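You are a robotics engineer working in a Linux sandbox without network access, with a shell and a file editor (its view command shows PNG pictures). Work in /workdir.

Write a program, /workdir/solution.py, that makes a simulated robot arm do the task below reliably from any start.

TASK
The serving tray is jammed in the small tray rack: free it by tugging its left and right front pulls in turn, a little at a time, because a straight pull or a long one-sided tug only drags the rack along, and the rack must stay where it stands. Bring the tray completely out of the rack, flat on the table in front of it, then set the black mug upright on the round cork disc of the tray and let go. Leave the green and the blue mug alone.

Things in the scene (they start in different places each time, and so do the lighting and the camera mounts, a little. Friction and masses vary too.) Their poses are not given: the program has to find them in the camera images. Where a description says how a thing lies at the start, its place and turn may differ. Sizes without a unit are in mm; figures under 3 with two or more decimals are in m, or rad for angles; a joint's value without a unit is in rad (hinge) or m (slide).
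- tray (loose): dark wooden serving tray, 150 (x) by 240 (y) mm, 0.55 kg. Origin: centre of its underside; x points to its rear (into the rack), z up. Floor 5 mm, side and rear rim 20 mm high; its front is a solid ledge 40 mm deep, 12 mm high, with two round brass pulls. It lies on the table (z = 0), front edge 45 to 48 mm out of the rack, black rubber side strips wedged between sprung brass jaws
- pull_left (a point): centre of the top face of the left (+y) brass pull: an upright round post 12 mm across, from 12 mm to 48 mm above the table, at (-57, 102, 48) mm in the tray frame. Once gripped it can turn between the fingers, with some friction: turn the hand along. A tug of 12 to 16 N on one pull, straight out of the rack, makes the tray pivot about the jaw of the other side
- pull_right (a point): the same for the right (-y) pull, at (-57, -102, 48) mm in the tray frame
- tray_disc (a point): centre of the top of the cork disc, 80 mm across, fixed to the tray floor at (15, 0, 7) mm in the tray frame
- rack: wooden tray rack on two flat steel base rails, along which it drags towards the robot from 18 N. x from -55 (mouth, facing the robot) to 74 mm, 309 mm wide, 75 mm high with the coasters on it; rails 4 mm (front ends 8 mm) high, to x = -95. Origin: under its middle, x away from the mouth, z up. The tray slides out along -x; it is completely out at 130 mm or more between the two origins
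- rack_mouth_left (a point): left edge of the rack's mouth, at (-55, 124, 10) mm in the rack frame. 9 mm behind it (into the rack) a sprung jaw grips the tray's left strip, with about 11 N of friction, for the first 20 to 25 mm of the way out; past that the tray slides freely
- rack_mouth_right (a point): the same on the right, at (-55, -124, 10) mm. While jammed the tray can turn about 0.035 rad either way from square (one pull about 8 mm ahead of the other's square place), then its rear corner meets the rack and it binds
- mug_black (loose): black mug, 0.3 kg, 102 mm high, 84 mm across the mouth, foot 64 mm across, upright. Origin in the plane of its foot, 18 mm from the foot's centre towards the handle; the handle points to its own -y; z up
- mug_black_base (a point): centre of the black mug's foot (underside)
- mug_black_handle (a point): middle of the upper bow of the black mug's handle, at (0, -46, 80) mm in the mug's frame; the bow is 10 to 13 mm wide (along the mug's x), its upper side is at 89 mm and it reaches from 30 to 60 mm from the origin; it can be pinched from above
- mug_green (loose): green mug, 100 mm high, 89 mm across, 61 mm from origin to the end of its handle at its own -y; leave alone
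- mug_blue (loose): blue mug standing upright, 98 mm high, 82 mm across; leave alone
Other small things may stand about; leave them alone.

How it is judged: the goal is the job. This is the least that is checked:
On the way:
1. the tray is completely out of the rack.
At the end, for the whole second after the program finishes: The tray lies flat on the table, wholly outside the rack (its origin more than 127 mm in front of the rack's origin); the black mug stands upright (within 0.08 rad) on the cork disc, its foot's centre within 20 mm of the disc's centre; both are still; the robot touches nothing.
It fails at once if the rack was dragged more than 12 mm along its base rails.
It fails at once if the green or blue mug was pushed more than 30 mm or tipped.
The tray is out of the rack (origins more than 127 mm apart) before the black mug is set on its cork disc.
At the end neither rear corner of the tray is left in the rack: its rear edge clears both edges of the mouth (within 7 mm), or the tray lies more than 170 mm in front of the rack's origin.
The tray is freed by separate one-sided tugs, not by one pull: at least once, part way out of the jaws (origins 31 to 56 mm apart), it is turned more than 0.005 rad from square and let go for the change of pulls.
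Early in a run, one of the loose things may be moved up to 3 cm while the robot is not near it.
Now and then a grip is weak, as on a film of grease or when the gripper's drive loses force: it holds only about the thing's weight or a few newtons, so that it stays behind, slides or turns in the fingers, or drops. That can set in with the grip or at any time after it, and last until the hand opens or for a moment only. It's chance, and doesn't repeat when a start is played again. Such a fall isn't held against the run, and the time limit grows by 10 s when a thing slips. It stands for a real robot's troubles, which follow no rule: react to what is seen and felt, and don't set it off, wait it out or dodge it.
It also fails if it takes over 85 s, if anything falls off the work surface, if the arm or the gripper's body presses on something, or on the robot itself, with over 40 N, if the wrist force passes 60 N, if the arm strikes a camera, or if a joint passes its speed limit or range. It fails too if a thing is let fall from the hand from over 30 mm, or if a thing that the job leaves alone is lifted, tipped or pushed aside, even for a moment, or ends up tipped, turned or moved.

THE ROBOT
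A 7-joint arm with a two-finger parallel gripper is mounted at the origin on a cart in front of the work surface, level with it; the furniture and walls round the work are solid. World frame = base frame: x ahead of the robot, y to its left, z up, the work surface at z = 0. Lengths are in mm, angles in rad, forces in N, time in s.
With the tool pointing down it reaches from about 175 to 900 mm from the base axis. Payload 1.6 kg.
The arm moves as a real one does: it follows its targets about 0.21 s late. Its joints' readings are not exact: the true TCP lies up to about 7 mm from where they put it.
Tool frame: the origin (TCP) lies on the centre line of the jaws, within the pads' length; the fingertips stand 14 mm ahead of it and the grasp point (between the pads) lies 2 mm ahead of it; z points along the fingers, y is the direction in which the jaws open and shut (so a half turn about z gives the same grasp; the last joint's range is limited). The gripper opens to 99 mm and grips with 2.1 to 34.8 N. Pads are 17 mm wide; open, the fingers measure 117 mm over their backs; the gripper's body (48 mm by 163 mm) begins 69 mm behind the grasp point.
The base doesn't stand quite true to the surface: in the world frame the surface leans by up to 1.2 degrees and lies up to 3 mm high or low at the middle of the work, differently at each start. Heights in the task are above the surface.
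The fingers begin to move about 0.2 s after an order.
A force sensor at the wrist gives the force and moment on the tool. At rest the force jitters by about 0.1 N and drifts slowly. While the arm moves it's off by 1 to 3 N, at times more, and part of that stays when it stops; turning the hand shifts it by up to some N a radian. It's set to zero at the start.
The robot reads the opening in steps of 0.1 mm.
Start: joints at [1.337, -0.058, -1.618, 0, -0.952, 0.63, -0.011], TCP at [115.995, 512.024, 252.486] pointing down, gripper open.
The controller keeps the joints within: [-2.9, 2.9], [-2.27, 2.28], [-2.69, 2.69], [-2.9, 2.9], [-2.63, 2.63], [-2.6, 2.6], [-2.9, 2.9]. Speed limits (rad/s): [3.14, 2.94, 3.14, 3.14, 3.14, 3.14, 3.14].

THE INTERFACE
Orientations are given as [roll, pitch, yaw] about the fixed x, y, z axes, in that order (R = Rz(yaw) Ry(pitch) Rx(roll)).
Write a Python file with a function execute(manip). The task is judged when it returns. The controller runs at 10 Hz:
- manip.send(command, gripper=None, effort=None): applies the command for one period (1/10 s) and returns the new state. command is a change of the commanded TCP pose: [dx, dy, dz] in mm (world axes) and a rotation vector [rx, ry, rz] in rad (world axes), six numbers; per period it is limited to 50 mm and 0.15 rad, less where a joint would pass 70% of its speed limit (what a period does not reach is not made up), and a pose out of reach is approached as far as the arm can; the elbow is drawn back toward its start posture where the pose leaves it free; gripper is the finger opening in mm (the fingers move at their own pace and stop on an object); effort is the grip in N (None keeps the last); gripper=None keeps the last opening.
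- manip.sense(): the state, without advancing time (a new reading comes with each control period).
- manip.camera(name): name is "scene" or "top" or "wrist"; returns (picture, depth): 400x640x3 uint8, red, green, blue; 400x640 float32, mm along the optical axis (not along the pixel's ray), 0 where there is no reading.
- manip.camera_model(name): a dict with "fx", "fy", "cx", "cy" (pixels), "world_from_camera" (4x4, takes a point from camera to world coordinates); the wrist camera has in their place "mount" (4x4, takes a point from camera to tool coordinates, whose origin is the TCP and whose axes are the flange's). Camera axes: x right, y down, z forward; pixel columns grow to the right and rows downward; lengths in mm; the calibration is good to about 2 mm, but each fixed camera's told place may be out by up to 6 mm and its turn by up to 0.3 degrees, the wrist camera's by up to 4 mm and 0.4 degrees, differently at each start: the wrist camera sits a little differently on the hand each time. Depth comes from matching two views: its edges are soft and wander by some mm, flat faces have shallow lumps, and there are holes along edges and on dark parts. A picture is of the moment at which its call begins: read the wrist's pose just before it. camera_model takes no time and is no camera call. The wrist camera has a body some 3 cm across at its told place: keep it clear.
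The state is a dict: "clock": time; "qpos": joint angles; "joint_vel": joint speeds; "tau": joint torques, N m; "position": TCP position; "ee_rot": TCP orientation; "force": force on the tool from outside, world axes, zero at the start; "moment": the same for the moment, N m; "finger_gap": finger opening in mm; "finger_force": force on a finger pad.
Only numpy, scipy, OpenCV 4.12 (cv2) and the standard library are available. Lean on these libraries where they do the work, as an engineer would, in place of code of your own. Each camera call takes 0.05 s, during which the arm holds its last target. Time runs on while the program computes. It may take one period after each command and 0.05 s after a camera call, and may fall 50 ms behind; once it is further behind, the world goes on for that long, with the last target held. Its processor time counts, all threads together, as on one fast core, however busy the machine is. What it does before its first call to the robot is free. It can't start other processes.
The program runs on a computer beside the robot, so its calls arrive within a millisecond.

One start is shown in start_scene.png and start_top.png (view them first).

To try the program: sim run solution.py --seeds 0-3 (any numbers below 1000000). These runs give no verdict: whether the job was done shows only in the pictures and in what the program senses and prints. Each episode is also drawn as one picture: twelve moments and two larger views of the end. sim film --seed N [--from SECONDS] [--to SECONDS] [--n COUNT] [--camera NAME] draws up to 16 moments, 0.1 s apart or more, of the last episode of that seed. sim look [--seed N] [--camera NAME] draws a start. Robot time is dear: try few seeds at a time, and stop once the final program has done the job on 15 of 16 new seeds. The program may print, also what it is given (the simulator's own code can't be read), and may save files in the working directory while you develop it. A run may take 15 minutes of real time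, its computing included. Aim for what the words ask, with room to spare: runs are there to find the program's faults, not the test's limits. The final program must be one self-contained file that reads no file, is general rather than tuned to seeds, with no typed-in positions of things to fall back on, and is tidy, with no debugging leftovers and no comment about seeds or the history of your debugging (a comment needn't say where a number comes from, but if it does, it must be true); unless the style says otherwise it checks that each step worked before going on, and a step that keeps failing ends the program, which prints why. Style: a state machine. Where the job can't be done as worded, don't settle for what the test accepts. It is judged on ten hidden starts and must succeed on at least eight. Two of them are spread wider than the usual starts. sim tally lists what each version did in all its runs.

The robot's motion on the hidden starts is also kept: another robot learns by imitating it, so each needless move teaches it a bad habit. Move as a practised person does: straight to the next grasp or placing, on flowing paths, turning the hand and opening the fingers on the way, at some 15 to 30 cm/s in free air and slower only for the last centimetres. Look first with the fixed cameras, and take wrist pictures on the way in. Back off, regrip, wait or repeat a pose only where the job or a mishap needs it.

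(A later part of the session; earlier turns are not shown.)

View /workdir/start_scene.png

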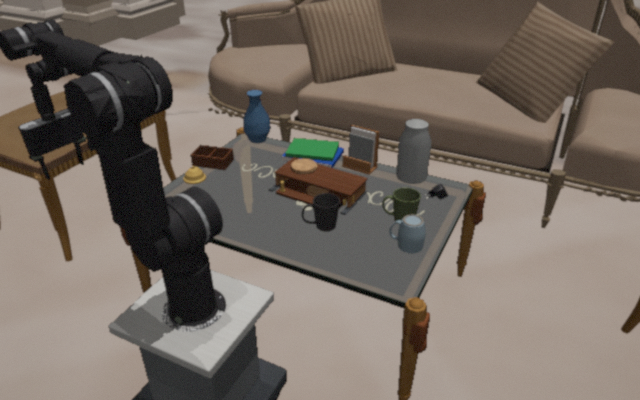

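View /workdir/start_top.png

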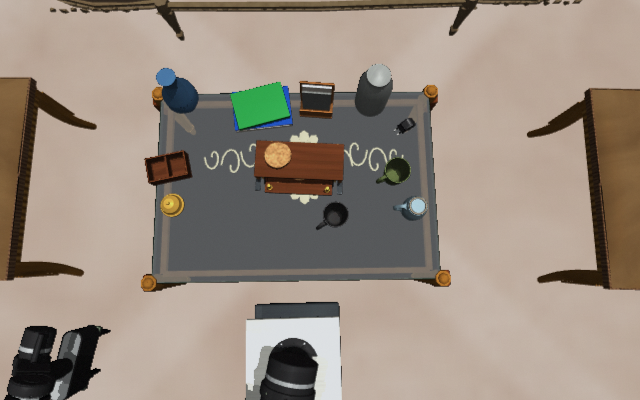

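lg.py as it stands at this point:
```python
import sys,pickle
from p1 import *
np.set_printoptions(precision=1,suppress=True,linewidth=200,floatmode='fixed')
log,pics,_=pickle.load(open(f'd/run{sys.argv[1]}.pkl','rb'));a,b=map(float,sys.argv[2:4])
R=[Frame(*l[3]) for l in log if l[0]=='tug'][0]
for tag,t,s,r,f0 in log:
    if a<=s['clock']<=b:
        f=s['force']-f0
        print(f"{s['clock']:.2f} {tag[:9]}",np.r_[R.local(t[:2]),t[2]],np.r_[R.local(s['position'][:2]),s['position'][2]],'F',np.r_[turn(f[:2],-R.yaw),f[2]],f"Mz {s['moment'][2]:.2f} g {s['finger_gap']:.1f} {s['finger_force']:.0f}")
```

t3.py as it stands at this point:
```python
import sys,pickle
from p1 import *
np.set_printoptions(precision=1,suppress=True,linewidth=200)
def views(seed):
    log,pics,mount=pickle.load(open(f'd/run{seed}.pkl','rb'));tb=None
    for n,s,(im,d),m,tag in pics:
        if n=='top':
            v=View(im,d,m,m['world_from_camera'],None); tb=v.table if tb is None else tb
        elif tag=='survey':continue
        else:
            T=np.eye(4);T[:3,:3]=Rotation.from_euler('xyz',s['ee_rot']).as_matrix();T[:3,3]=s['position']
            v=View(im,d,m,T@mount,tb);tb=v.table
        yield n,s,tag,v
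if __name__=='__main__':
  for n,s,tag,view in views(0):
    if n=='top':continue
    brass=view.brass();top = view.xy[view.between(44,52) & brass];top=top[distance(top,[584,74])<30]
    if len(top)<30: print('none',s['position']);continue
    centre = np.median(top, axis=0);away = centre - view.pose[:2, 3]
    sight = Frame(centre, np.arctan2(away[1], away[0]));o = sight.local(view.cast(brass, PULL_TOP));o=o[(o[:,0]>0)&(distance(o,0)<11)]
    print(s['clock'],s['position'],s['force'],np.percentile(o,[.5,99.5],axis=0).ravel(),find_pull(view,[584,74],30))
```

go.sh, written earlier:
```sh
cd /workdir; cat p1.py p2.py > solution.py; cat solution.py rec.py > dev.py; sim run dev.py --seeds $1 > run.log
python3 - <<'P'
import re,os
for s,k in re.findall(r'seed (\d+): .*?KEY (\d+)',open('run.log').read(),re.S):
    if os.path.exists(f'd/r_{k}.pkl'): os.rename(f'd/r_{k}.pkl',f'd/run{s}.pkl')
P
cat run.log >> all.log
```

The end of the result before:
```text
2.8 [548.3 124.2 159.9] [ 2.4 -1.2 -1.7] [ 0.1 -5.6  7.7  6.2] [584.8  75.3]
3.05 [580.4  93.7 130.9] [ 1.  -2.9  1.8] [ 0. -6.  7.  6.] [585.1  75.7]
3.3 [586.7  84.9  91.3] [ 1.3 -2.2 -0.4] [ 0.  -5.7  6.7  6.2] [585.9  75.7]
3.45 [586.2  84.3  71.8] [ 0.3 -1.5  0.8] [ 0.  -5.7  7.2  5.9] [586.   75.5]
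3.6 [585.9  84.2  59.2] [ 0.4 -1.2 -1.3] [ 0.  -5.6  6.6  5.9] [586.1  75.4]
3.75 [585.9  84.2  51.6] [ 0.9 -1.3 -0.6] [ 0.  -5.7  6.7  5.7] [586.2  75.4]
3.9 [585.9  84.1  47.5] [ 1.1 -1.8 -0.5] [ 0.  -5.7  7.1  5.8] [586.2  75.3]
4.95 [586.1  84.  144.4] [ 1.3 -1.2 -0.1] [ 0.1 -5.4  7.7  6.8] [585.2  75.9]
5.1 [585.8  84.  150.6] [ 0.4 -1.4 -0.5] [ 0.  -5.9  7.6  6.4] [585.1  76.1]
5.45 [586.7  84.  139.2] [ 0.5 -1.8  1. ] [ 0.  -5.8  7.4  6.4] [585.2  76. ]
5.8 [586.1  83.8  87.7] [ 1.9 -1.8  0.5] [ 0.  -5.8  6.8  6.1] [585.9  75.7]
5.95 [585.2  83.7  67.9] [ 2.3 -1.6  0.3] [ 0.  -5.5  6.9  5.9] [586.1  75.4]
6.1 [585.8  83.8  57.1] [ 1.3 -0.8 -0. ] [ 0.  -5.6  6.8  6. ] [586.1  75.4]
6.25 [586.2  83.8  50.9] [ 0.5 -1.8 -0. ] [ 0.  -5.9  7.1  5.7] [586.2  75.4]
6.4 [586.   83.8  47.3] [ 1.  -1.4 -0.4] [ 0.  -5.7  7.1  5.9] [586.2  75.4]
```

```bash
cd /workdir; bash go.sh 0; cat run.log; python3 lg.py 0 0 99 | grep -v reach_
```

```text
seed 0: stopped at 69.60 s: the program stopped with an error, or used up its computing time (69.6 s)
  peaks (forces smoothed over 0.04 s; joint_speed as a share of its limit): {'wrist_N': 15.82, 'joint_speed': 0.24}
  printed:
    Traceback (most recent call last):
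      File "/workdir/dev.py", line 917, in execute
        pickle.dump((r.log,r.pics,j.robot.mount),open(f'/workdir/d/r_{k}.pkl','wb'))
        ~~~~~~~~~~~^^^^^^^^^^^^^^^^^^^^^^^^^^^^^^^^^^^^^^^^^^^^^^^^^^^^^^^^^^^^^^^^^
    OSError: [Errno 27] File too large
      0.0 survey       side  1 out  26.5 skew  0.000 drag  0.0 free  gap 99.1 mug [ 543.8 -461.2] 1.31 m-d [-107.7 -432.4]
      3.9 reach_pull   side  1 out  23.6 skew  0.004 drag -0.0 free  gap 42.0 h-p [-0.2  0.2]
      6.4 tug          side  1 out  25.4 skew  0.004 drag -0.1 free  gap 10.8 h-p [ 1.2 -0. ]
      6.8 release_pull side -1 out  24.9 skew  0.008 drag  0.0 free  gap 27.3
      8.8 reach_pull   side -1 out  23.6 skew  0.009 drag -1.4 free  gap 42.0 h-p [-0.1  0.7]
     11.2 tug          side -1 out  25.1 skew  0.006 drag -1.3 free  gap 10.7 h-p [-3.9 -0.9]
     11.6 release_pull side -1 out  24.9 skew  0.007 drag -1.3 free  gap 27.3
     12.1 reach_pull   side -1 out  23.5 skew  0.007 drag -1.5 free  gap 42.0 h-p [-1.5  0.2]
     14.6 tug          side -1 out  26.6 skew -0.006 drag -1.3 free  gap 10.8 h-p [-0.8 -0.1]
     14.9 release_pull side  1 out  26.4 skew -0.005 drag -1.3 free  gap 27.3
     16.9 reach_pull   side  1 out  24.5 skew  0.000 drag -0.0 free  gap 42.0 h-p [ 0.  -0.4]
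     19.5 tug          side  1 out  26.7 skew  0.002 drag -0.1 free  gap 10.8 h-p [1.2 0.2]
     19.9 release_pull side  1 out  27.2 skew -0.018 drag  0.1 free  gap 27.3
     20.2 reach_pull   side  1 out  28.8 skew -0.026 drag -0.3 free  gap 42.0 h-p [-0.6  0.5]
     22.8 tug          side  1 out  30.3 skew  0.027 drag -0.1 free  gap 10.8 h-p [ 1.7 -1. ]
     23.1 release_pull side -1 out  30.7 skew  0.024 drag -0.2 free  gap 27.4
     25.1 reach_pull   side -1 out  29.0 skew  0.029 drag -1.3 free  gap 42.0 h-p [-0.1  0.6]
     27.6 tug          side -1 out  34.1 skew -0.002 drag -1.5 free  gap 10.8 h-p [1.5 0.5]
     28.0 release_pull side -1 out  34.2 skew -0.003 drag -1.5 free  gap 27.4
     28.4 reach_pull   side -1 out  33.1 skew -0.001 drag -1.5 free  gap 42.0 h-p [-0.5  0.8]
     30.9 tug          side -1 out  34.8 skew -0.008 drag -1.4 free  gap 10.8 h-p [1.5 0.5]
     31.2 release_pull side -1 out  34.8 skew -0.003 drag -1.5 free  gap 27.4
     31.6 reach_pull   side -1 out  33.6 skew -0.003 drag -1.5 free  gap 42.0 h-p [-0.3  0.4]
     34.1 tug          side -1 out  35.6 skew -0.008 drag -1.6 free  gap 10.8 h-p [1.7 0.7]
     34.5 release_pull side  1 out  35.4 skew -0.006 drag -1.5 free  gap 27.4
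     36.5 reach_pull   side  1 out  33.2 skew -0.010 drag -0.0 free  gap 42.0 h-p [ 0.  -0.4]
     39.0 tug          side  1 out  36.4 skew -0.004 drag -0.0 free  gap 10.8 h-p [0.3 0.3]
     39.4 release_pull side  1 out  36.5 skew -0.004 drag -0.1 free  gap 27.4
     39.8 reach_pull   side  1 out  37.1 skew -0.012 drag -0.2 free  gap 42.0 h-p [-0.4  0.7]
     42.4 tug          side  1 out  39.2 skew  0.001 drag -0.1 free  gap 10.8 h-p [-0.4  0.2]
     42.7 release_pull side  1 out  39.2 skew -0.000 drag -0.1 free  gap 27.4
     43.1 reach_pull   side  1 out  38.4 skew -0.000 drag -0.2 free  gap 42.0 h-p [-1.  -0.4]
     45.6 tug          side  1 out  39.4 skew  0.006 drag -0.3 free  gap 10.8 h-p [0. 0.]
     46.0 release_pull side -1 out  39.3 skew  0.008 drag -0.1 free  gap 27.4
     48.0 reach_pull   side -1 out  39.3 skew  0.036 drag -1.5 free  gap 42.0 h-p [-0.1  0.4]
     50.5 tug          side -1 out  44.8 skew -0.012 drag -1.5 free  gap 10.8 h-p [2.  0.8]
     50.9 release_pull side  1 out  45.4 skew -0.015 drag -1.5 free  gap 27.4
     52.9 reach_pull   side  1 out  42.0 skew -0.013 drag -0.3 free  gap 42.0 h-p [ 0.1 -0.4]
     54.4 tug          side  1 out  46.8 skew  0.036 drag  0.0 free {1} gap 10.8 h-p [0.1 1.4]
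     54.8 release_pull side -1 out  47.1 skew  0.019 drag -0.2 free {1} gap 27.4
     56.8 reach_pull   side -1 out  46.8 skew  0.022 drag -1.6 free {1} gap 42.0 h-p [-0.1  0.5]
     59.6 draw         side -1 out 149.7 skew -0.013 drag -1.7 free {1} gap 10.8 h-p [1.1 0.9]
     59.9 release_pull side  1 out 149.4 skew -0.014 drag -1.7 free {1} gap 27.4
     63.4 reach_mug    side  1 out 148.0 skew -0.016 drag -1.7 free {1} gap 99.0 mug [ 538.4 -478.5] 0.79 m-d [  17.3 -459.7]
     63.9 grip_mug     side  1 out 148.0 skew -0.016 drag -1.7 free {1} gap 81.9 mug [ 538.4 -478.5] 0.79 m-d [  17.3 -459.7]
     68.5 carry_mug    side  1 out 148.0 skew -0.016 drag -1.7 free {1} gap 81.9 mug [521.2 -18.7] 0.85 m-d [0.1 0.1]
     69.5 release_mug  side  1 out 148.0 skew -0.016 drag -1.7 free {1} gap 99.0 mug [520.9 -18.8] 1.22 m-d [-0.3  0. ]
    DONE dict_values([13, 1])
    KEY 108415698
seed 0 drawn, picture: /workdir/pics/film_27_0.png
1 run
Traceback (most recent call last):
  File "/workdir/lg.py", line 4, in <module>
    log,pics,_=pickle.load(open(f'd/run{sys.argv[1]}.pkl','rb'));a,b=map(float,sys.argv[2:4])
               ~~~~~~~~~~~^^^^^^^^^^^^^^^^^^^^^^^^^^^^^^^^^^^^^^
_pickle.UnpicklingError: pickle data was truncated
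```

```bash
cd /workdir; ls -la d/run0.pkl; python3 - <<'E'
import pickle
u=pickle._Unpickler(open('d/run0.pkl','rb'))
try:u.load()
except Exception as e:print(e)
log=[v for v in u.memo.values() if isinstance(v,list) and len(v)>300][0]
pics=[v for v in u.memo.values() if isinstance(v,tuple) and len(v)==5 and isinstance(v[0],str) and v[0] in('top','wrist')]
pickle.dump((log,pics,pics[1][3]['mount']),open('d/run0.pkl','wb'));print(len(pics))
import cv2,numpy as np
A=[p[2][0][...,::-1] for p in pics if p[0]=='wrist'][3:12]
cv2.imwrite('pics/a.png',np.vstack([np.hstack(A[i:i+3]) for i in(0,3,6)]))
E
python3 lg.py 0 3.9 7; python3 lg.py 0 25.1 28.1;  python3 lg.py 0 52.9 55;python3 lg.py 0 57 60; python3 lg.py 0 63 70
```

View /workdir/pics/a.png

```text
-rw-r--r-- 1 agent agent 67108864 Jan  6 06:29 d/run0.pkl

37
4.00 grip_pull [-81.4 101.6  45.0] [-81.1 101.8  46.0] F [-0.7  0.3  0.0] Mz 0.01 g 42.0 0
4.10 grip_pull [-81.4 101.6  45.0] [-81.0 101.8  45.9] F [-0.4  0.1  0.1] Mz 0.03 g 42.0 0
4.20 grip_pull [-81.4 101.6  45.0] [-81.1 101.8  45.6] F [-0.3  0.2  0.3] Mz 0.01 g 25.4 0
4.30 grip_pull [-81.4 101.6  45.0] [-81.1 101.7  45.5] F [-1.1  0.0  3.0] Mz 0.01 g 10.8 35
4.40 grip_pull [-81.4 101.6  45.0] [-81.1 101.7  45.5] F [-1.2  0.3  3.0] Mz 0.02 g 10.8 35
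4.50 tug [-83.9 101.2  45.0] [-81.1 101.7  45.4] F [-1.3  0.2  3.7] Mz -0.02 g 10.8 35
4.60 tug [-85.7 100.9  45.0] [-81.1 101.7  45.4] F [0.3 0.8 4.6] Mz -0.05 g 10.8 35
4.70 tug [-86.3 100.7  45.0] [-81.2 101.6  45.5] F [4.8 0.8 0.2] Mz -0.08 g 10.8 35
4.80 tug [-86.8 100.7  45.0] [-81.3 101.6  45.5] F [ 8.1  1.1 -3.6] Mz -0.10 g 10.8 35
4.90 tug [-87.2 100.6  45.0] [-81.4 101.5  45.5] F [ 9.8  1.3 -4.5] Mz -0.11 g 10.8 35
5.00 tug [-87.4 100.5  45.0] [-81.4 101.5  45.5] F [10.6  1.4 -5.3] Mz -0.12 g 10.8 35
5.10 tug [-87.6 100.5  45.0] [-81.5 101.4  45.5] F [11.0  1.6 -6.0] Mz -0.14 g 10.8 35
5.20 tug [-87.6 100.5  45.0] [-81.5 101.4  45.5] F [11.5  1.4 -6.2] Mz -0.14 g 10.8 35
5.30 tug [-87.7 100.5  45.0] [-81.5 101.4  45.5] F [11.9  1.6 -6.3] Mz -0.14 g 10.8 35
5.40 tug [-87.7 100.5  45.0] [-81.5 101.4  45.5] F [11.8  1.8 -6.4] Mz -0.15 g 10.8 35
5.50 tug [-87.7 100.5  45.0] [-81.5 101.4  45.5] F [11.8  1.6 -6.4] Mz -0.17 g 10.8 35
5.60 tug [-87.7 100.5  45.0] [-81.5 101.4  45.5] F [11.8  1.5 -6.4] Mz -0.15 g 10.8 35
5.70 tug [-87.7 100.5  45.0] [-81.5 101.4  45.5] F [11.7  1.6 -6.3] Mz -0.16 g 10.8 35
5.80 tug [-87.7 100.5  45.0] [-81.5 101.4  45.5] F [11.7  1.6 -6.3] Mz -0.16 g 10.8 35
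5.90 tug [-87.7 100.5  45.0] [-81.5 101.4  45.5] F [11.7  1.5 -6.2] Mz -0.15 g 10.8 35
6.00 tug [-87.7 100.5  45.0] [-81.5 101.4  45.5] F [11.7  1.6 -6.1] Mz -0.14 g 10.8 35
6.10 tug [-87.7 100.5  45.0] [-81.5 101.4  45.5] F [11.6  1.6 -6.1] Mz -0.15 g 10.8 35
6.20 tug [-87.7 100.5  45.0] [-81.5 101.4  45.5] F [11.5  1.5 -6.1] Mz -0.16 g 10.8 35
6.30 tug [-87.7 100.5  45.0] [-81.5 101.4  45.5] F [11.4  1.4 -6.1] Mz -0.14 g 10.8 35
6.40 tug [-87.7 100.5  45.0] [-81.5 101.4  45.5] F [11.4  1.4 -6.1] Mz -0.15 g 10.8 35
6.55 release_p [-81.5 101.4  45.0] [-81.5 101.4  45.5] F [11.0  1.2 -5.8] Mz -0.15 g 10.8 35
6.65 release_p [-81.5 101.4  45.0] [-81.4 101.4  45.5] F [ 7.0  0.3 -2.6] Mz -0.12 g 10.8 35
6.75 release_p [-81.5 101.4  45.0] [-84.5 100.6  44.4] F [-0.5  0.3 -0.1] Mz 0.01 g 27.3 0
6.90 reach_pul [-81.5 101.4  48.2] [-83.2 101.0  44.1] F [-0.7  0.3  0.4] Mz 0.01 g 41.3 0
7.00 reach_pul [-81.5 101.4  57.7] [-82.5 101.2  45.4] F [-0.6  0.4 -0.3] Mz 0.01 g 41.9 0
25.15 reach_pul [ -81.5 -102.7   42.9] [ -81.7 -102.2   44.3] F [ 0.1 -0.1  0.1] Mz 0.01 g 42.0 0
25.25 grip_pull [ -81.5 -102.7   42.9] [ -81.5 -102.3   43.7] F [ 0.4 -0.1  0.0] Mz 0.01 g 42.0 0
25.35 grip_pull [ -81.5 -102.7   42.9] [ -81.3 -102.5   43.6] F [-0.2  0.3  0.0] Mz 0.01 g 42.0 0
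25.45 grip_pull [ -81.5 -102.7   42.9] [ -81.3 -102.5   43.4] F [0.1 0.4 0.0] Mz 0.01 g 25.4 0
25.55 grip_pull [ -81.5 -102.7   42.9] [ -81.4 -102.5   43.3] F [-0.1  1.1  0.7] Mz 0.00 g 10.8 35
25.65 grip_pull [ -81.5 -102.7   42.9] [ -81.4 -102.5   43.2] F [-0.3  1.1  1.2] Mz 0.02 g 10.8 35
25.75 tug [ -84.0 -102.3   42.9] [ -81.4 -102.5   43.1] F [-0.2  1.2  2.1] Mz 0.02 g 10.8 35
25.85 tug [ -86.5 -101.9   42.9] [ -81.7 -102.5   42.9] F [1.6 0.9 2.2] Mz 0.08 g 10.8 35
25.95 tug [ -89.0 -101.4   42.9] [ -81.8 -102.5   43.0] F [ 6.5  1.4 -2.1] Mz 0.13 g 10.8 35
26.05 tug [ -91.5 -100.9   42.9] [ -81.9 -102.5   43.2] F [11.0  1.2 -6.8] Mz 0.20 g 10.8 35
26.15 tug [ -94.0 -100.3   42.9] [ -83.5 -102.2   43.4] F [11.0  0.9 -5.8] Mz 0.19 g 10.8 35
26.25 tug [ -94.9 -100.2   42.9] [ -85.3 -101.8   43.6] F [10.7  0.6 -5.1] Mz 0.19 g 10.8 35
26.35 tug [ -95.1 -100.1   42.9] [ -86.8 -101.4   43.9] F [11.3  0.3 -5.6] Mz 0.20 g 10.8 35
26.45 tug [ -95.2 -100.1   42.9] [ -87.7 -101.2   44.1] F [11.3  0.3 -5.4] Mz 0.21 g 10.8 35
26.55 tug [ -95.2 -100.1   42.9] [ -88.1 -101.1   44.1] F [11.3  0.5 -5.2] Mz 0.21 g 10.8 35
26.65 tug [ -95.2 -100.1   42.9] [ -88.3 -101.1   44.1] F [11.3  0.5 -5.0] Mz 0.21 g 10.8 35
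26.75 tug [ -95.2 -100.1   42.9] [ -88.3 -101.1   44.1] F [11.5  0.3 -5.2] Mz 0.22 g 10.8 35
26.85 tug [ -95.3 -100.1   42.9] [ -88.3 -101.1   44.1] F [11.5  0.3 -5.2] Mz 0.21 g 10.8 35
26.95 tug [ -95.3 -100.1   42.9] [ -88.3 -101.1   44.1] F [11.8  0.2 -5.3] Mz 0.22 g 10.8 35
27.05 tug [ -95.3 -100.1   42.9] [ -88.3 -101.1   44.1] F [11.8  0.2 -5.3] Mz 0.22 g 10.8 35
27.15 tug [ -95.3 -100.1   42.9] [ -88.3 -101.1   44.1] F [12.0  0.3 -5.4] Mz 0.22 g 10.8 35
27.25 tug [ -95.3 -100.1   42.9] [ -88.3 -101.1   44.1] F [12.2  0.2 -5.6] Mz 0.22 g 10.8 35
27.35 tug [ -95.3 -100.1   42.9] [ -88.3 -101.1   44.1] F [12.2  0.2 -5.6] Mz 0.22 g 10.8 35
27.45 tug [ -95.3 -100.1   42.9] [ -88.3 -101.1   44.1] F [12.3  0.2 -5.6] Mz 0.24 g 10.8 35
27.55 tug [ -95.3 -100.1   42.9] [ -88.3 -101.1   44.1] F [12.3  0.3 -5.7] Mz 0.22 g 10.8 35
27.65 tug [ -95.3 -100.0   42.9] [ -88.3 -101.1   44.1] F [12.5  0.2 -5.7] Mz 0.23 g 10.8 35
27.80 release_p [ -88.3 -101.1   42.9] [ -88.3 -101.1   44.1] F [12.2  0.4 -5.4] Mz 0.21 g 10.8 35
27.90 release_p [ -88.3 -101.1   42.9] [ -88.1 -101.1   44.1] F [ 6.9 -0.0 -1.9] Mz 0.22 g 10.8 35
28.00 release_p [ -88.3 -101.1   42.9] [ -91.2 -100.9   42.7] F [-0.1  0.1  0.2] Mz 0.01 g 27.4 0
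53.00 grip_pull [-97.9 101.5  45.3] [-97.6 101.5  46.0] F [-0.7 -0.2  0.2] Mz 0.02 g 42.0 0
53.10 grip_pull [-97.9 101.5  45.3] [-97.6 101.6  45.9] F [-0.8 -0.1  0.2] Mz 0.00 g 42.0 0
53.20 grip_pull [-97.9 101.5  45.3] [-97.6 101.6  45.8] F [-0.6 -0.3  0.2] Mz 0.03 g 25.4 0
53.30 grip_pull [-97.9 101.5  45.3] [-97.7 101.9  45.6] F [-0.7  0.2  0.4] Mz 0.02 g 10.8 35
53.40 grip_pull [-97.9 101.5  45.3] [-97.7 101.9  45.6] F [-0.7  0.2  0.5] Mz -0.00 g 10.8 35
53.50 tug [-100.4  100.9   45.3] [-97.7 101.9  45.5] F [-1.0  0.2  1.0] Mz -0.01 g 10.8 35
53.60 tug [-102.8  100.3   45.3] [-97.9 101.9  45.2] F [1.1 0.5 0.2] Mz -0.05 g 10.8 35
53.70 tug [-105.3   99.7   45.3] [-98.1 101.8  45.3] F [ 6.1  0.9 -3.2] Mz -0.08 g 10.8 35
53.80 tug [-106.8   99.3   45.3] [-98.2 101.6  45.7] F [ 9.7  1.3 -6.6] Mz -0.12 g 10.8 35
53.90 tug [-107.5   99.1   45.3] [-99.5 101.3  46.0] F [ 9.5  1.6 -5.8] Mz -0.10 g 10.8 35
54.00 tug [-107.7   99.0   45.3] [-100.6  101.0   46.1] F [ 8.9  2.1 -5.8] Mz -0.10 g 10.8 35
54.10 tug [-107.7   99.0   45.3] [-101.5  100.8   46.2] F [ 9.5  1.8 -5.5] Mz -0.09 g 10.8 35
54.20 tug [-107.8   99.0   45.3] [-102.0  100.7   46.2] F [ 8.7  2.7 -4.7] Mz -0.10 g 10.8 35
54.30 tug [-107.8   99.0   45.3] [-106.0  101.2   45.7] F [ 1.4  3.9 -1.6] Mz 0.07 g 10.8 35
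54.40 tug [-107.8   99.0   45.3] [-107.0  100.6   45.2] F [ 1.4  4.5 -1.5] Mz 0.05 g 10.8 35
54.55 release_p [-107.0  100.6   45.3] [-107.1  100.5   45.3] F [ 1.3  4.8 -1.7] Mz 0.05 g 10.8 35
54.65 release_p [-107.0  100.6   45.3] [-107.1  100.7   45.3] F [ 1.5  3.8 -1.9] Mz 0.02 g 10.8 35
54.75 release_p [-107.0  100.6   45.3] [-108.7   99.4   45.0] F [-1.2 -0.1 -0.0] Mz 0.03 g 27.4 0
54.90 reach_pul [-107.0  100.6   48.5] [-108.2   99.6   45.1] F [-0.9 -0.1 -0.2] Mz 0.02 g 41.3 0
55.00 reach_pul [-107.0  100.6   58.1] [-107.6   99.9   46.0] F [-1.2 -0.1 -0.4] Mz 0.01 g 41.9 0
57.05 grip_pull [-100.1 -101.5   43.0] [ -99.8 -101.3   43.5] F [-0.7  0.4 -0.1] Mz 0.01 g 25.4 0
57.15 grip_pull [-100.1 -101.5   43.0] [ -99.9 -101.2   43.4] F [-0.6  2.5  0.8] Mz 0.06 g 10.8 35
57.25 grip_pull [-100.1 -101.5   43.0] [ -99.9 -101.2   43.3] F [-0.6  2.2  1.3] Mz 0.02 g 10.8 35
57.35 draw [-103.2 -101.5   43.0] [ -99.9 -101.2   43.3] F [-0.5  2.0  2.2] Mz 0.02 g 10.8 35
57.45 draw [-108.9 -101.5   43.1] [-100.0 -101.2   43.2] F [2.2 2.3 2.8] Mz 0.01 g 10.8 35
57.55 draw [-114.6 -101.6   43.2] [-100.3 -101.2   43.4] F [ 9.4  3.4 -3.1] Mz -0.00 g 10.8 35
57.65 draw [-120.4 -101.6   43.3] [-104.2 -101.2   43.5] F [ 1.6 -0.7 -2.7] Mz -0.18 g 10.8 35
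57.80 draw [-126.1 -101.6   43.4] [-118.3 -101.4   42.1] F [-0.2  0.2 -2.8] Mz -0.08 g 10.8 35
57.90 draw [-131.8 -101.7   43.5] [-121.4 -101.6   42.7] F [ 1.1  0.2 -3.8] Mz -0.08 g 10.8 35
58.00 draw [-137.5 -101.7   43.5] [-126.3 -101.6   43.1] F [ 0.6  1.6 -2.9] Mz -0.06 g 10.8 35
58.10 draw [-143.2 -101.7   43.6] [-131.9 -101.6   43.2] F [ 0.8  0.3 -2.8] Mz -0.05 g 10.8 35
58.25 draw [-148.9 -101.8   43.7] [-139.8 -101.6   43.7] F [-0.3  1.1 -3.1] Mz -0.05 g 10.8 35
58.35 draw [-154.6 -101.8   43.8] [-143.7 -101.7   43.8] F [ 1.3  1.6 -2.1] Mz -0.02 g 10.8 35
58.45 draw [-160.4 -101.8   43.9] [-148.8 -101.7   43.7] F [ 0.4  1.3 -2.4] Mz -0.02 g 10.8 35
58.55 draw [-166.1 -101.9   43.9] [-154.6 -101.7   43.7] F [-0.7  1.3 -3.0] Mz -0.01 g 10.8 35
58.70 draw [-171.8 -101.9   44.0] [-162.6 -101.8   44.0] F [-0.7  1.5 -3.8] Mz -0.02 g 10.8 35
58.80 draw [-177.5 -101.9   44.1] [-166.5 -101.8   44.2] F [ 0.4  1.0 -2.9] Mz 0.01 g 10.8 35
58.90 draw [-183.2 -102.0   44.2] [-171.7 -101.9   44.1] F [ 1.0  1.5 -3.2] Mz -0.00 g 10.8 35
59.00 draw [-188.9 -102.0   44.3] [-177.4 -101.9   44.0] F [-0.1  1.0 -2.5] Mz 0.02 g 10.8 35
59.15 draw [-194.6 -102.0   44.4] [-185.5 -102.0   44.4] F [ 0.3 -0.1 -3.3] Mz -0.06 g 10.8 35
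59.25 draw [-200.4 -102.1   44.4] [-189.4 -102.1   44.5] F [-0.1  0.6 -3.5] Mz -0.09 g 10.8 35
59.35 draw [-205.5 -102.1   44.5] [-194.6 -102.1   44.4] F [ 0.0  0.4 -3.3] Mz -0.10 g 10.8 35
59.45 draw [-207.3 -102.1   44.5] [-200.1 -102.1   44.4] F [ 0.6  0.1 -3.7] Mz -0.06 g 10.8 35
59.60 draw [-207.3 -102.1   44.5] [-205.2 -102.1   44.8] F [-0.2  0.2 -3.5] Mz -0.07 g 10.8 35
59.70 release_p [-205.2 -102.1   44.5] [-206.2 -102.1   44.9] F [ 0.3  0.7 -3.7] Mz -0.08 g 10.8 35
59.80 release_p [-205.2 -102.1   44.5] [-206.3 -102.1   44.6] F [-0.4 -0.2 -3.5] Mz -0.08 g 10.8 35
59.90 release_p [-205.2 -102.1   44.5] [-205.7 -102.1   44.6] F [ 0.2  0.3 -0.6] Mz 0.00 g 27.4 0
63.05 reach_mug [ -44.8 -453.6   78.1] [ -44.7 -453.5   96.3] F [-3.3 -1.1  0.6] Mz 0.02 g 99.0 0
63.15 reach_mug [ -44.8 -453.6   76.1] [ -44.8 -453.4   86.9] F [-2.4 -0.8 -0.2] Mz 0.02 g 99.0 0
63.25 reach_mug [ -44.8 -453.6   76.1] [ -45.0 -453.3   80.7] F [-1.9 -1.1 -1.3] Mz 0.02 g 99.0 0
63.35 reach_mug [ -44.8 -453.6   76.1] [ -44.9 -453.4   78.0] F [-1.8 -1.1 -0.9] Mz 0.01 g 99.0 0
63.45 grip_mug [ -44.8 -453.6   76.1] [ -44.5 -453.6   77.4] F [-0.2  0.4  0.9] Mz 0.03 g 99.0 0
63.55 grip_mug [ -44.8 -453.6   76.1] [ -44.4 -453.7   77.3] F [-0.2 -0.2  0.5] Mz 0.02 g 99.0 0
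63.65 grip_mug [ -44.8 -453.6   76.1] [ -44.4 -453.7   77.0] F [ 0.3 -0.1  1.1] Mz 0.03 g 82.5 11
63.75 grip_mug [ -44.8 -453.6   76.1] [ -44.4 -453.7   77.0] F [-0.4  0.1  4.1] Mz 0.05 g 81.9 35
63.85 grip_mug [ -44.8 -453.6   76.1] [ -44.4 -453.7   77.0] F [-0.6  0.3  5.0] Mz 0.04 g 81.9 35
63.95 carry_mug [ -44.8 -453.6   79.5] [ -44.4 -453.7   77.0] F [-0.5  0.2  6.1] Mz 0.04 g 81.9 35
64.05 carry_mug [ -44.8 -453.6   89.7] [ -44.5 -453.6   77.0] F [ 0.4 -0.4 -1.3] Mz 0.01 g 81.9 35
64.15 carry_mug [ -44.8 -453.6  106.6] [ -46.4 -452.3   79.4] F [-0.4  0.9 -3.1] Mz 0.02 g 81.9 35
64.25 carry_mug [ -44.8 -453.6  126.3] [ -46.3 -452.3   89.8] F [-1.8  0.3 -3.1] Mz 0.04 g 81.9 35
64.40 carry_mug [ -44.8 -453.6  145.3] [ -43.9 -453.9  115.7] F [-0.4  0.7 -2.4] Mz 0.02 g 81.9 35
64.50 carry_mug [ -44.8 -453.6  164.6] [ -44.1 -453.8  130.5] F [-0.6 -0.3 -2.8] Mz 0.02 g 81.9 35
64.60 carry_mug [ -44.8 -453.4  184.0] [ -44.7 -453.4  146.2] F [-0.8  1.0 -1.9] Mz 0.02 g 81.9 35
64.70 carry_mug [ -46.7 -443.1  199.3] [ -44.5 -453.5  164.3] F [ 1.4  0.3 -1.8] Mz 0.03 g 81.9 35
64.85 carry_mug [ -50.4 -424.0  200.8] [ -45.4 -448.4  188.8] F [ 0.9  0.0 -1.4] Mz 0.02 g 81.9 35
64.95 carry_mug [ -54.1 -404.7  200.9] [ -46.8 -438.7  196.8] F [-0.0 -0.0 -0.8] Mz 0.02 g 81.9 35
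65.05 carry_mug [ -57.8 -385.3  201.1] [ -50.6 -422.3  198.7] F [-0.8  0.4 -1.9] Mz 0.03 g 81.9 35
65.15 carry_mug [ -61.5 -366.0  201.4] [ -54.5 -403.7  199.7] F [-0.6 -1.6 -2.3] Mz 0.02 g 81.9 35
65.30 carry_mug [ -65.2 -346.7  201.3] [ -59.6 -377.3  201.6] F [ 0.9 -0.2 -1.7] Mz 0.03 g 81.9 35
65.40 carry_mug [ -68.9 -327.4  201.4] [ -61.6 -363.0  202.0] F [ 0.2 -0.1 -4.1] Mz 0.03 g 81.9 35
65.50 carry_mug [ -72.6 -308.1  201.6] [ -65.0 -346.0  201.2] F [ 1.7 -1.1 -1.4] Mz 0.03 g 81.9 35
65.60 carry_mug [ -76.3 -288.7  201.9] [ -68.8 -327.3  201.0] F [-0.3 -1.8 -0.3] Mz 0.03 g 81.9 35
65.75 carry_mug [ -80.0 -269.4  201.9] [ -73.9 -300.8  202.0] F [-0.3 -0.4 -1.8] Mz 0.03 g 81.9 35
65.85 carry_mug [ -83.7 -250.1  202.0] [ -76.1 -286.2  202.4] F [ 1.1  0.1 -1.8] Mz 0.04 g 81.9 35
65.95 carry_mug [ -87.4 -230.8  202.3] [ -79.6 -268.9  201.8] F [-0.4  0.2 -2.5] Mz 0.03 g 81.9 35
66.05 carry_mug [ -91.1 -211.5  202.5] [ -83.3 -250.1  201.7] F [ 1.7 -1.4 -2.3] Mz 0.03 g 81.9 35
66.20 carry_mug [ -94.8 -192.1  202.7] [ -88.4 -223.5  202.9] F [-1.7 -1.3 -2.8] Mz 0.02 g 81.9 35
66.30 carry_mug [ -98.5 -172.8  202.9] [ -90.8 -208.7  203.2] F [-0.2 -0.4 -4.1] Mz 0.03 g 81.9 35
66.40 carry_mug [-102.2 -153.5  203.2] [ -94.3 -191.6  202.7] F [-0.9  1.8 -4.3] Mz 0.01 g 81.9 35
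66.50 carry_mug [-105.9 -134.2  203.5] [ -98.0 -172.9  202.7] F [-0.2  0.3 -3.6] Mz 0.02 g 81.9 35
66.65 carry_mug [-109.6 -114.8  203.6] [-103.2 -146.4  203.6] F [-0.3 -0.0 -1.9] Mz 0.04 g 81.9 35
66.75 carry_mug [-113.3  -95.5  203.8] [-105.7 -131.5  203.8] F [-0.7 -0.8 -1.9] Mz 0.03 g 81.9 35
66.85 carry_mug [-117.0  -76.2  204.1] [-109.1 -114.4  203.6] F [-0.4  0.8 -3.8] Mz 0.04 g 81.9 35
66.95 carry_mug [-120.7  -56.9  204.4] [-112.7  -95.8  203.7] F [-0.7  1.9 -1.7] Mz 0.02 g 81.9 35
67.10 carry_mug [-124.4  -37.6  204.6] [-117.8  -69.4  204.3] F [ 0.2  0.7 -3.6] Mz 0.03 g 81.9 35
67.20 carry_mug [-128.1  -18.2  204.8] [-120.6  -54.4  204.5] F [-0.5 -0.1 -1.7] Mz 0.03 g 81.9 35
67.30 carry_mug [-130.9   -3.1  194.5] [-123.7  -37.4  204.4] F [-0.9 -1.4 -1.8] Mz 0.03 g 81.9 35
67.40 carry_mug [-131.2   -1.7  174.9] [-126.7  -20.5  201.3] F [ 0.1  0.7 -2.0] Mz 0.02 g 81.9 35
67.55 carry_mug [-131.2   -1.7  155.2] [-130.1   -6.4  185.0] F [-0.8 -0.3 -3.0] Mz 0.04 g 81.9 35
67.65 carry_mug [-131.2   -1.7  135.5] [-130.6   -3.6  171.1] F [ 0.7  0.3 -1.9] Mz 0.03 g 81.9 35
67.75 carry_mug [-131.2   -1.7  118.1] [-130.5   -2.7  154.2] F [-0.1 -1.5 -1.9] Mz -0.00 g 81.9 35
67.85 carry_mug [-131.2   -1.7  104.5] [-131.1   -2.4  135.9] F [ 0.7  0.7 -2.5] Mz 0.02 g 81.9 35
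68.00 carry_mug [-131.2   -1.7   95.7] [-132.1   -2.2  113.2] F [-0.2 -0.6 -2.9] Mz 0.02 g 81.9 35
68.10 carry_mug [-131.2   -1.7   90.0] [-131.5   -1.9  104.4] F [-0.1  0.1 -3.2] Mz 0.02 g 81.9 35
68.20 carry_mug [-131.2   -1.7   88.0] [-130.9   -1.7   97.7] F [-1.2 -0.7 -2.4] Mz 0.01 g 81.9 35
68.30 carry_mug [-131.2   -1.7   88.0] [-131.1   -1.7   92.5] F [-1.0 -0.7 -3.3] Mz 0.02 g 81.9 35
68.45 carry_mug [-131.2   -1.7   88.8] [-131.1   -1.6   89.3] F [ 0.2 -0.1 -2.3] Mz 0.00 g 81.9 35
68.55 release_m [-131.2   -1.7   88.8] [-131.1   -1.6   89.3] F [-0.9 -0.2  1.5] Mz 0.02 g 81.9 35
68.65 release_m [-131.2   -1.7   88.8] [-131.1   -1.6   89.3] F [-1.2 -0.2  1.7] Mz 0.02 g 81.9 35
68.75 release_m [-131.2   -1.7   88.8] [-130.3   -1.5   89.4] F [0.2 0.2 0.6] Mz 0.02 g 95.0 0
68.85 release_m [-131.2   -1.7   92.2] [-130.3   -1.5   89.3] F [-0.0  0.2  0.4] Mz 0.02 g 98.5 0
68.95 release_m [-131.2   -1.7  102.4] [-130.7   -1.6   89.9] F [-0.3  0.0  0.3] Mz 0.02 g 99.0 0
69.05 release_m [-131.2   -1.7  119.4] [-131.9   -1.7   94.1] F [-0.4  0.5 -0.4] Mz 0.02 g 99.0 0
69.15 release_m [-131.2   -1.7  136.9] [-131.8   -1.7  104.9] F [ 0.8 -0.0  0.3] Mz 0.02 g 99.0 0
69.25 release_m [-131.2   -1.7  150.5] [-130.8   -1.6  120.6] F [-1.3  0.9 -0.7] Mz 0.02 g 99.0 0
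69.35 release_m [-131.2   -1.7  160.2] [-130.0   -1.5  136.6] F [-1.6 -0.5  0.6] Mz 0.03 g 99.0 0
69.45 release_m [-131.2   -1.7  166.1] [-129.9   -1.5  149.5] F [1.1 1.0 0.5] Mz 0.03 g 99.0 0
69.55 release_m [-131.2   -1.7  168.0] [-130.3   -1.5  158.5] F [ 0.1 -0.2  0.4] Mz 0.02 g 99.0 0
```

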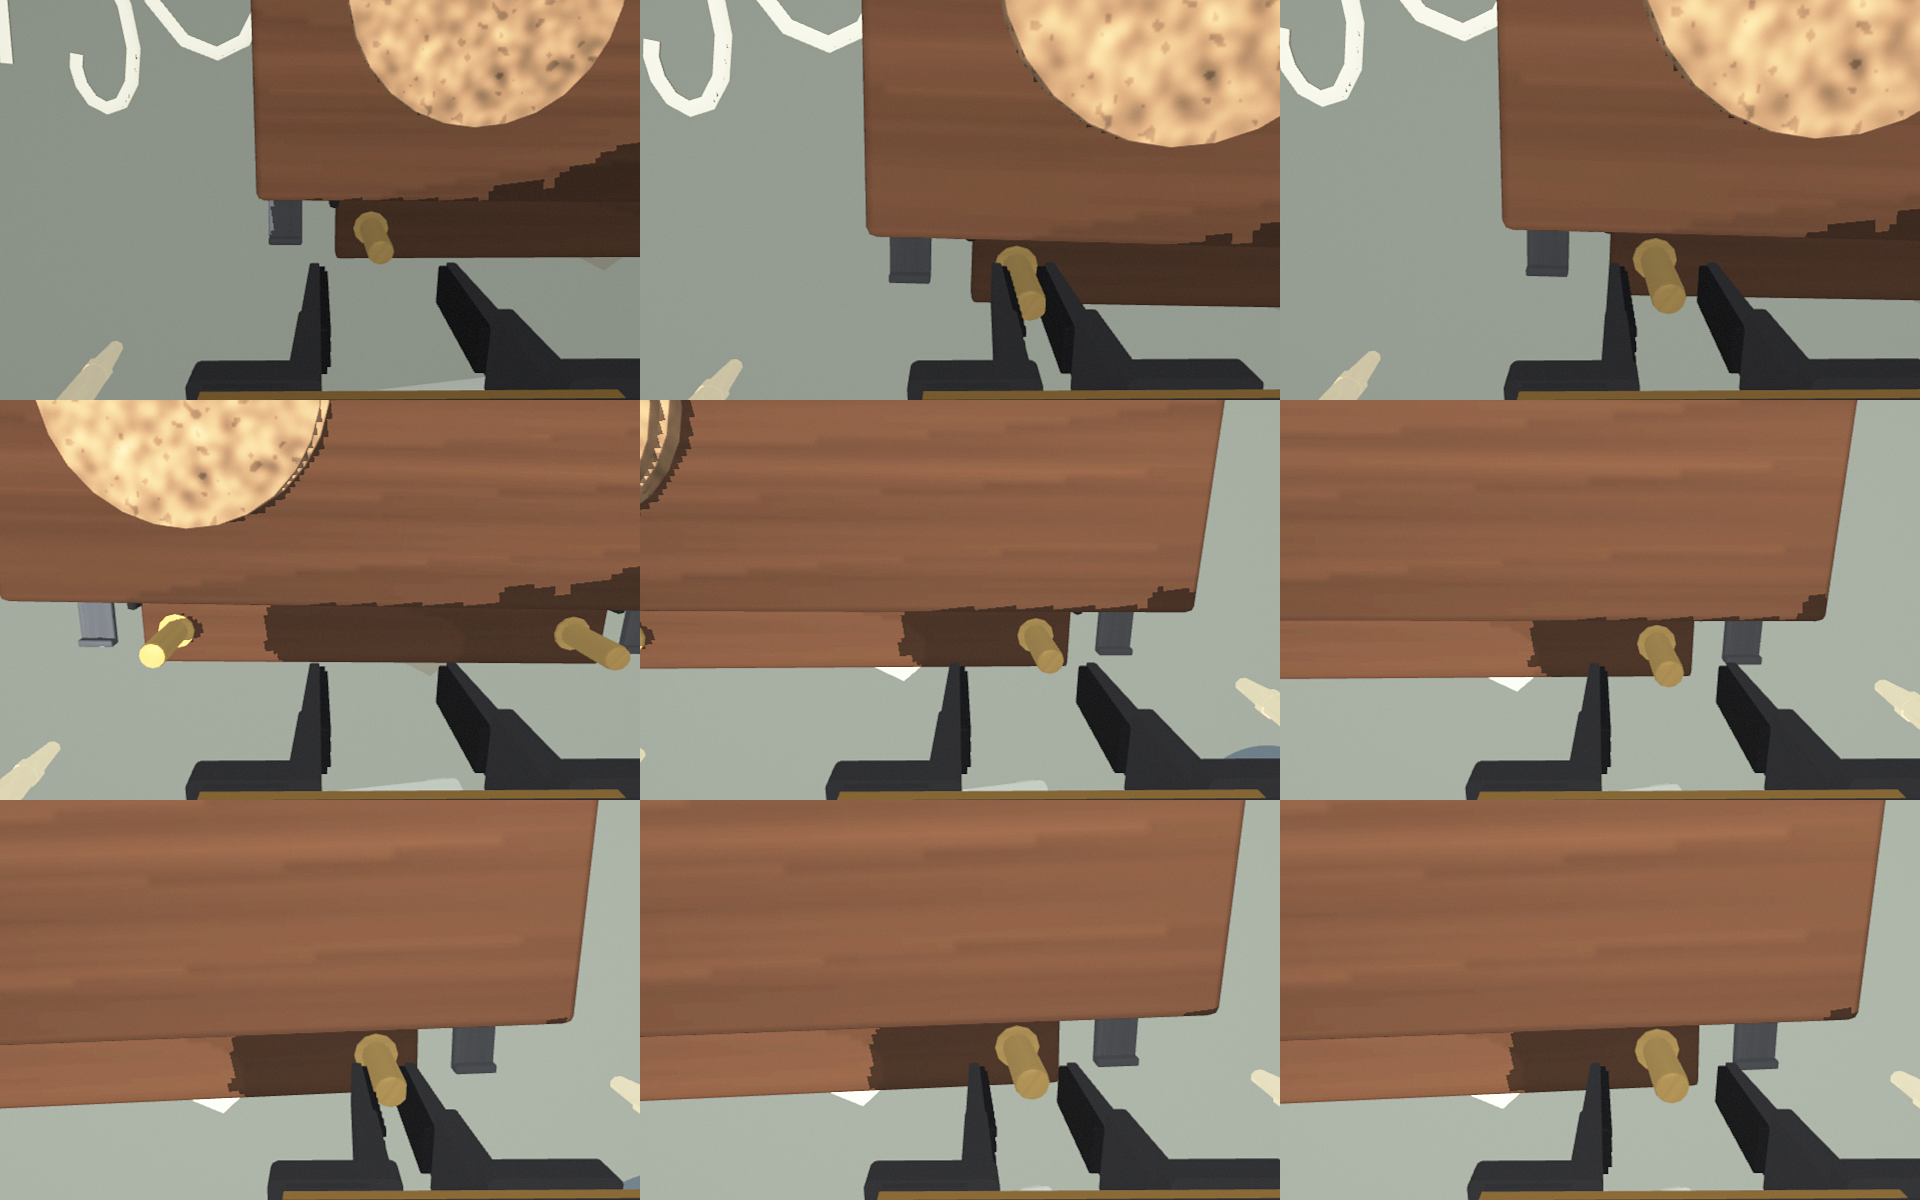

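```bash
cd /workdir; cat > t4.py <<'E'
from t3 import *
r=None
for n,s,tag,v in views(sys.argv[1]):
    if n=='top':
        if r is None: r=find_rack(v); t=Frame(r.world([-26.5,0]),r.yaw)
        continue
    r=fit_front_edge(v,r,-55,142,60,25) or r; t=fit_front_edge(v,t,-75,112,12,25) or t
    o=[]
    for y in(102,-102):
        p=find_pull(v,t.world([-57,y]),35)
        o.append(None if p is None else np.r_[r.local(p),np.nanmedian(v.height[(distance(v.xy,p)<3)&v.between(40,56)])])
    L=t.local(v.xy);k=v.between(5,20)&(abs(L[...,0]+65)<4)&(abs(L[...,1])<85)
    print(f"{s['clock']:.1f} {tag[:9]} {r.yaw:.3f} {t.yaw:.3f} {t.yaw-r.yaw:.3f}",o,np.percentile(v.height[k],[5,95]) if k.any() else '',v.table*[1e3,1e3,1])
E
python3 t4.py 0
```

```text
2.8 reach_pul -0.149 -0.148 0.001 [array([-82.8,  90.8,  48.3]), None] [11.  13.3] [-10.   15.9   6.5]
3.0 reach_pul -0.152 -0.148 0.004 [array([-82.4,  91.3,  48.3]), None] [10.9 13.2] [-8.6 16.5  6.4]
3.3 reach_pul -0.152 -0.144 0.008 [array([-81.4,  91.6,  48.3]), None] [11.  13.1] [-8.1 16.5  6.6]
6.4 tug -0.151 -0.146 0.005 [None, None] [11.  13.1] [-8.4 16.6  7. ]
6.8 release_p -0.153 -0.143 0.010 [array([-81.1,  91.2,  48.2]), None] [11.1 13.3] [-8.  16.5  6.9]
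7.7 reach_pul -0.151 -0.139 0.012 [array([-81.9,  91.9,  48. ]), array([ -80.4, -112.1,   48.2])] [10.9 13. ] [-7.5 17.6  6.8]
8.2 reach_pul -0.150 -0.143 0.008 [None, array([ -80. , -111.3,   48.3])] [11.  13.1] [-9.3 19.3  8.3]
8.3 reach_pul -0.153 -0.144 0.008 [None, array([ -79.7, -111.6,   48.4])] [11.1 13.2] [-9.1 19.3  8.4]
11.2 tug -0.149 -0.143 0.006 [None, array([ -80.1, -111.6,   48.3])] [11.1 13.1] [-8.  19.6  8.1]
11.6 release_p -0.150 -0.142 0.008 [None, array([ -79.6, -111.5,   48.4])] [11.1 13.1] [-8.5 19.3  8.3]
11.8 reach_pul -0.150 -0.143 0.007 [None, array([ -79.7, -111.5,   48.3])] [11.1 13.1] [-8.2 19.4  8.2]
14.6 tug -0.150 -0.155 -0.004 [None, array([ -82.3, -111.6,   49.3])] [11.7 13.7] [-8.1 19.3  8.1]
14.9 release_p -0.149 -0.154 -0.005 [None, array([ -82.4, -111.2,   49.2])] [11.6 13.6] [-8.2 19.6  8.2]
15.9 reach_pul -0.152 -0.153 -0.001 [array([-82.1,  92.7,  48.1]), array([ -82.7, -111.9,   49.2])] [11.4 13.6] [-6.4 18.1  6.2]
16.4 reach_pul -0.150 -0.150 -0.000 [array([-81.5,  92.3,  48.4]), None] [11.4 13.6] [-8.1 16.6  6.6]
16.5 reach_pul -0.153 -0.155 -0.002 [array([-81.5,  92. ,  48.2]), None] [11.4 13.7] [-8.2 16.7  6.8]
19.5 tug -0.152 -0.147 0.004 [None, None] [11.4 13.3] [-7.9 16.5  6.7]
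19.9 release_p -0.150 -0.147 0.003 [array([-82.2,  91.6,  48.8]), None] [11.7 14. ] [-8.6 16.8  7.2]
20.0 reach_pul -0.149 -0.149 -0.000 [array([-82.3,  91.7,  48.6]), None] [11.8 14. ] [-8.1 16.8  6.9]
22.8 tug -0.151 -0.132 0.019 [None, None] [12.6 14.7] [-8.3 16.6  6.9]
23.1 release_p -0.151 -0.132 0.019 [array([-88.6,  89.8,  50.5]), None] [13.2 15.4] [-7.5 16.1  6.6]
24.1 reach_pul -0.151 -0.123 0.028 [array([-89. ,  92.1,  50.6]), array([ -83.4, -114. ,   49.6])] [12.9 15.1] [-7.9 17.9  6.9]
24.6 reach_pul -0.152 -0.122 0.030 [None, array([ -83. , -112.7,   49.8])] [12.9 15.2] [-9.  19.1  8.1]
24.7 reach_pul -0.151 -0.121 0.030 [None, array([ -83. , -112.7,   49.7])] [13.  15.2] [-8.6 19.4  8.2]
27.6 tug -0.151 -0.154 -0.003 [None, None] [12.9 14.9] [-8.9 19.4  8.4]
28.0 release_p -0.153 -0.155 -0.002 [None, array([ -89.8, -111.8,   50.8])] [13.3 15.3] [-8.9 19.3  8.5]
28.1 reach_pul -0.153 -0.149 0.004 [None, array([ -89.9, -111.8,   50.7])] [13.3 15.3] [-8.2 19.3  8.1]
30.9 tug -0.151 -0.158 -0.007 [None, array([ -91. , -112.5,   51.6])] [13.9 16. ] [-8.4 19.5  8.1]
31.2 release_p -0.152 -0.154 -0.002 [None, array([ -90.9, -111.6,   51.5])] [13.9 15.9] [-7.8 19.4  7.9]
31.4 reach_pul -0.152 -0.158 -0.006 [None, array([ -91. , -111.7,   51.4])] [13.9 15.9] [-8.4 19.7  8.2]
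34.1 tug -0.153 -0.161 -0.007 [None, array([ -91.5, -112.5,   51.8])] [14.2 16.3] [-8.1 19.6  8. ]
34.5 release_p -0.152 -0.158 -0.006 [None, array([ -91.4, -111.5,   51.7])] [14.1 16.2] [-8.  19.3  8. ]
```

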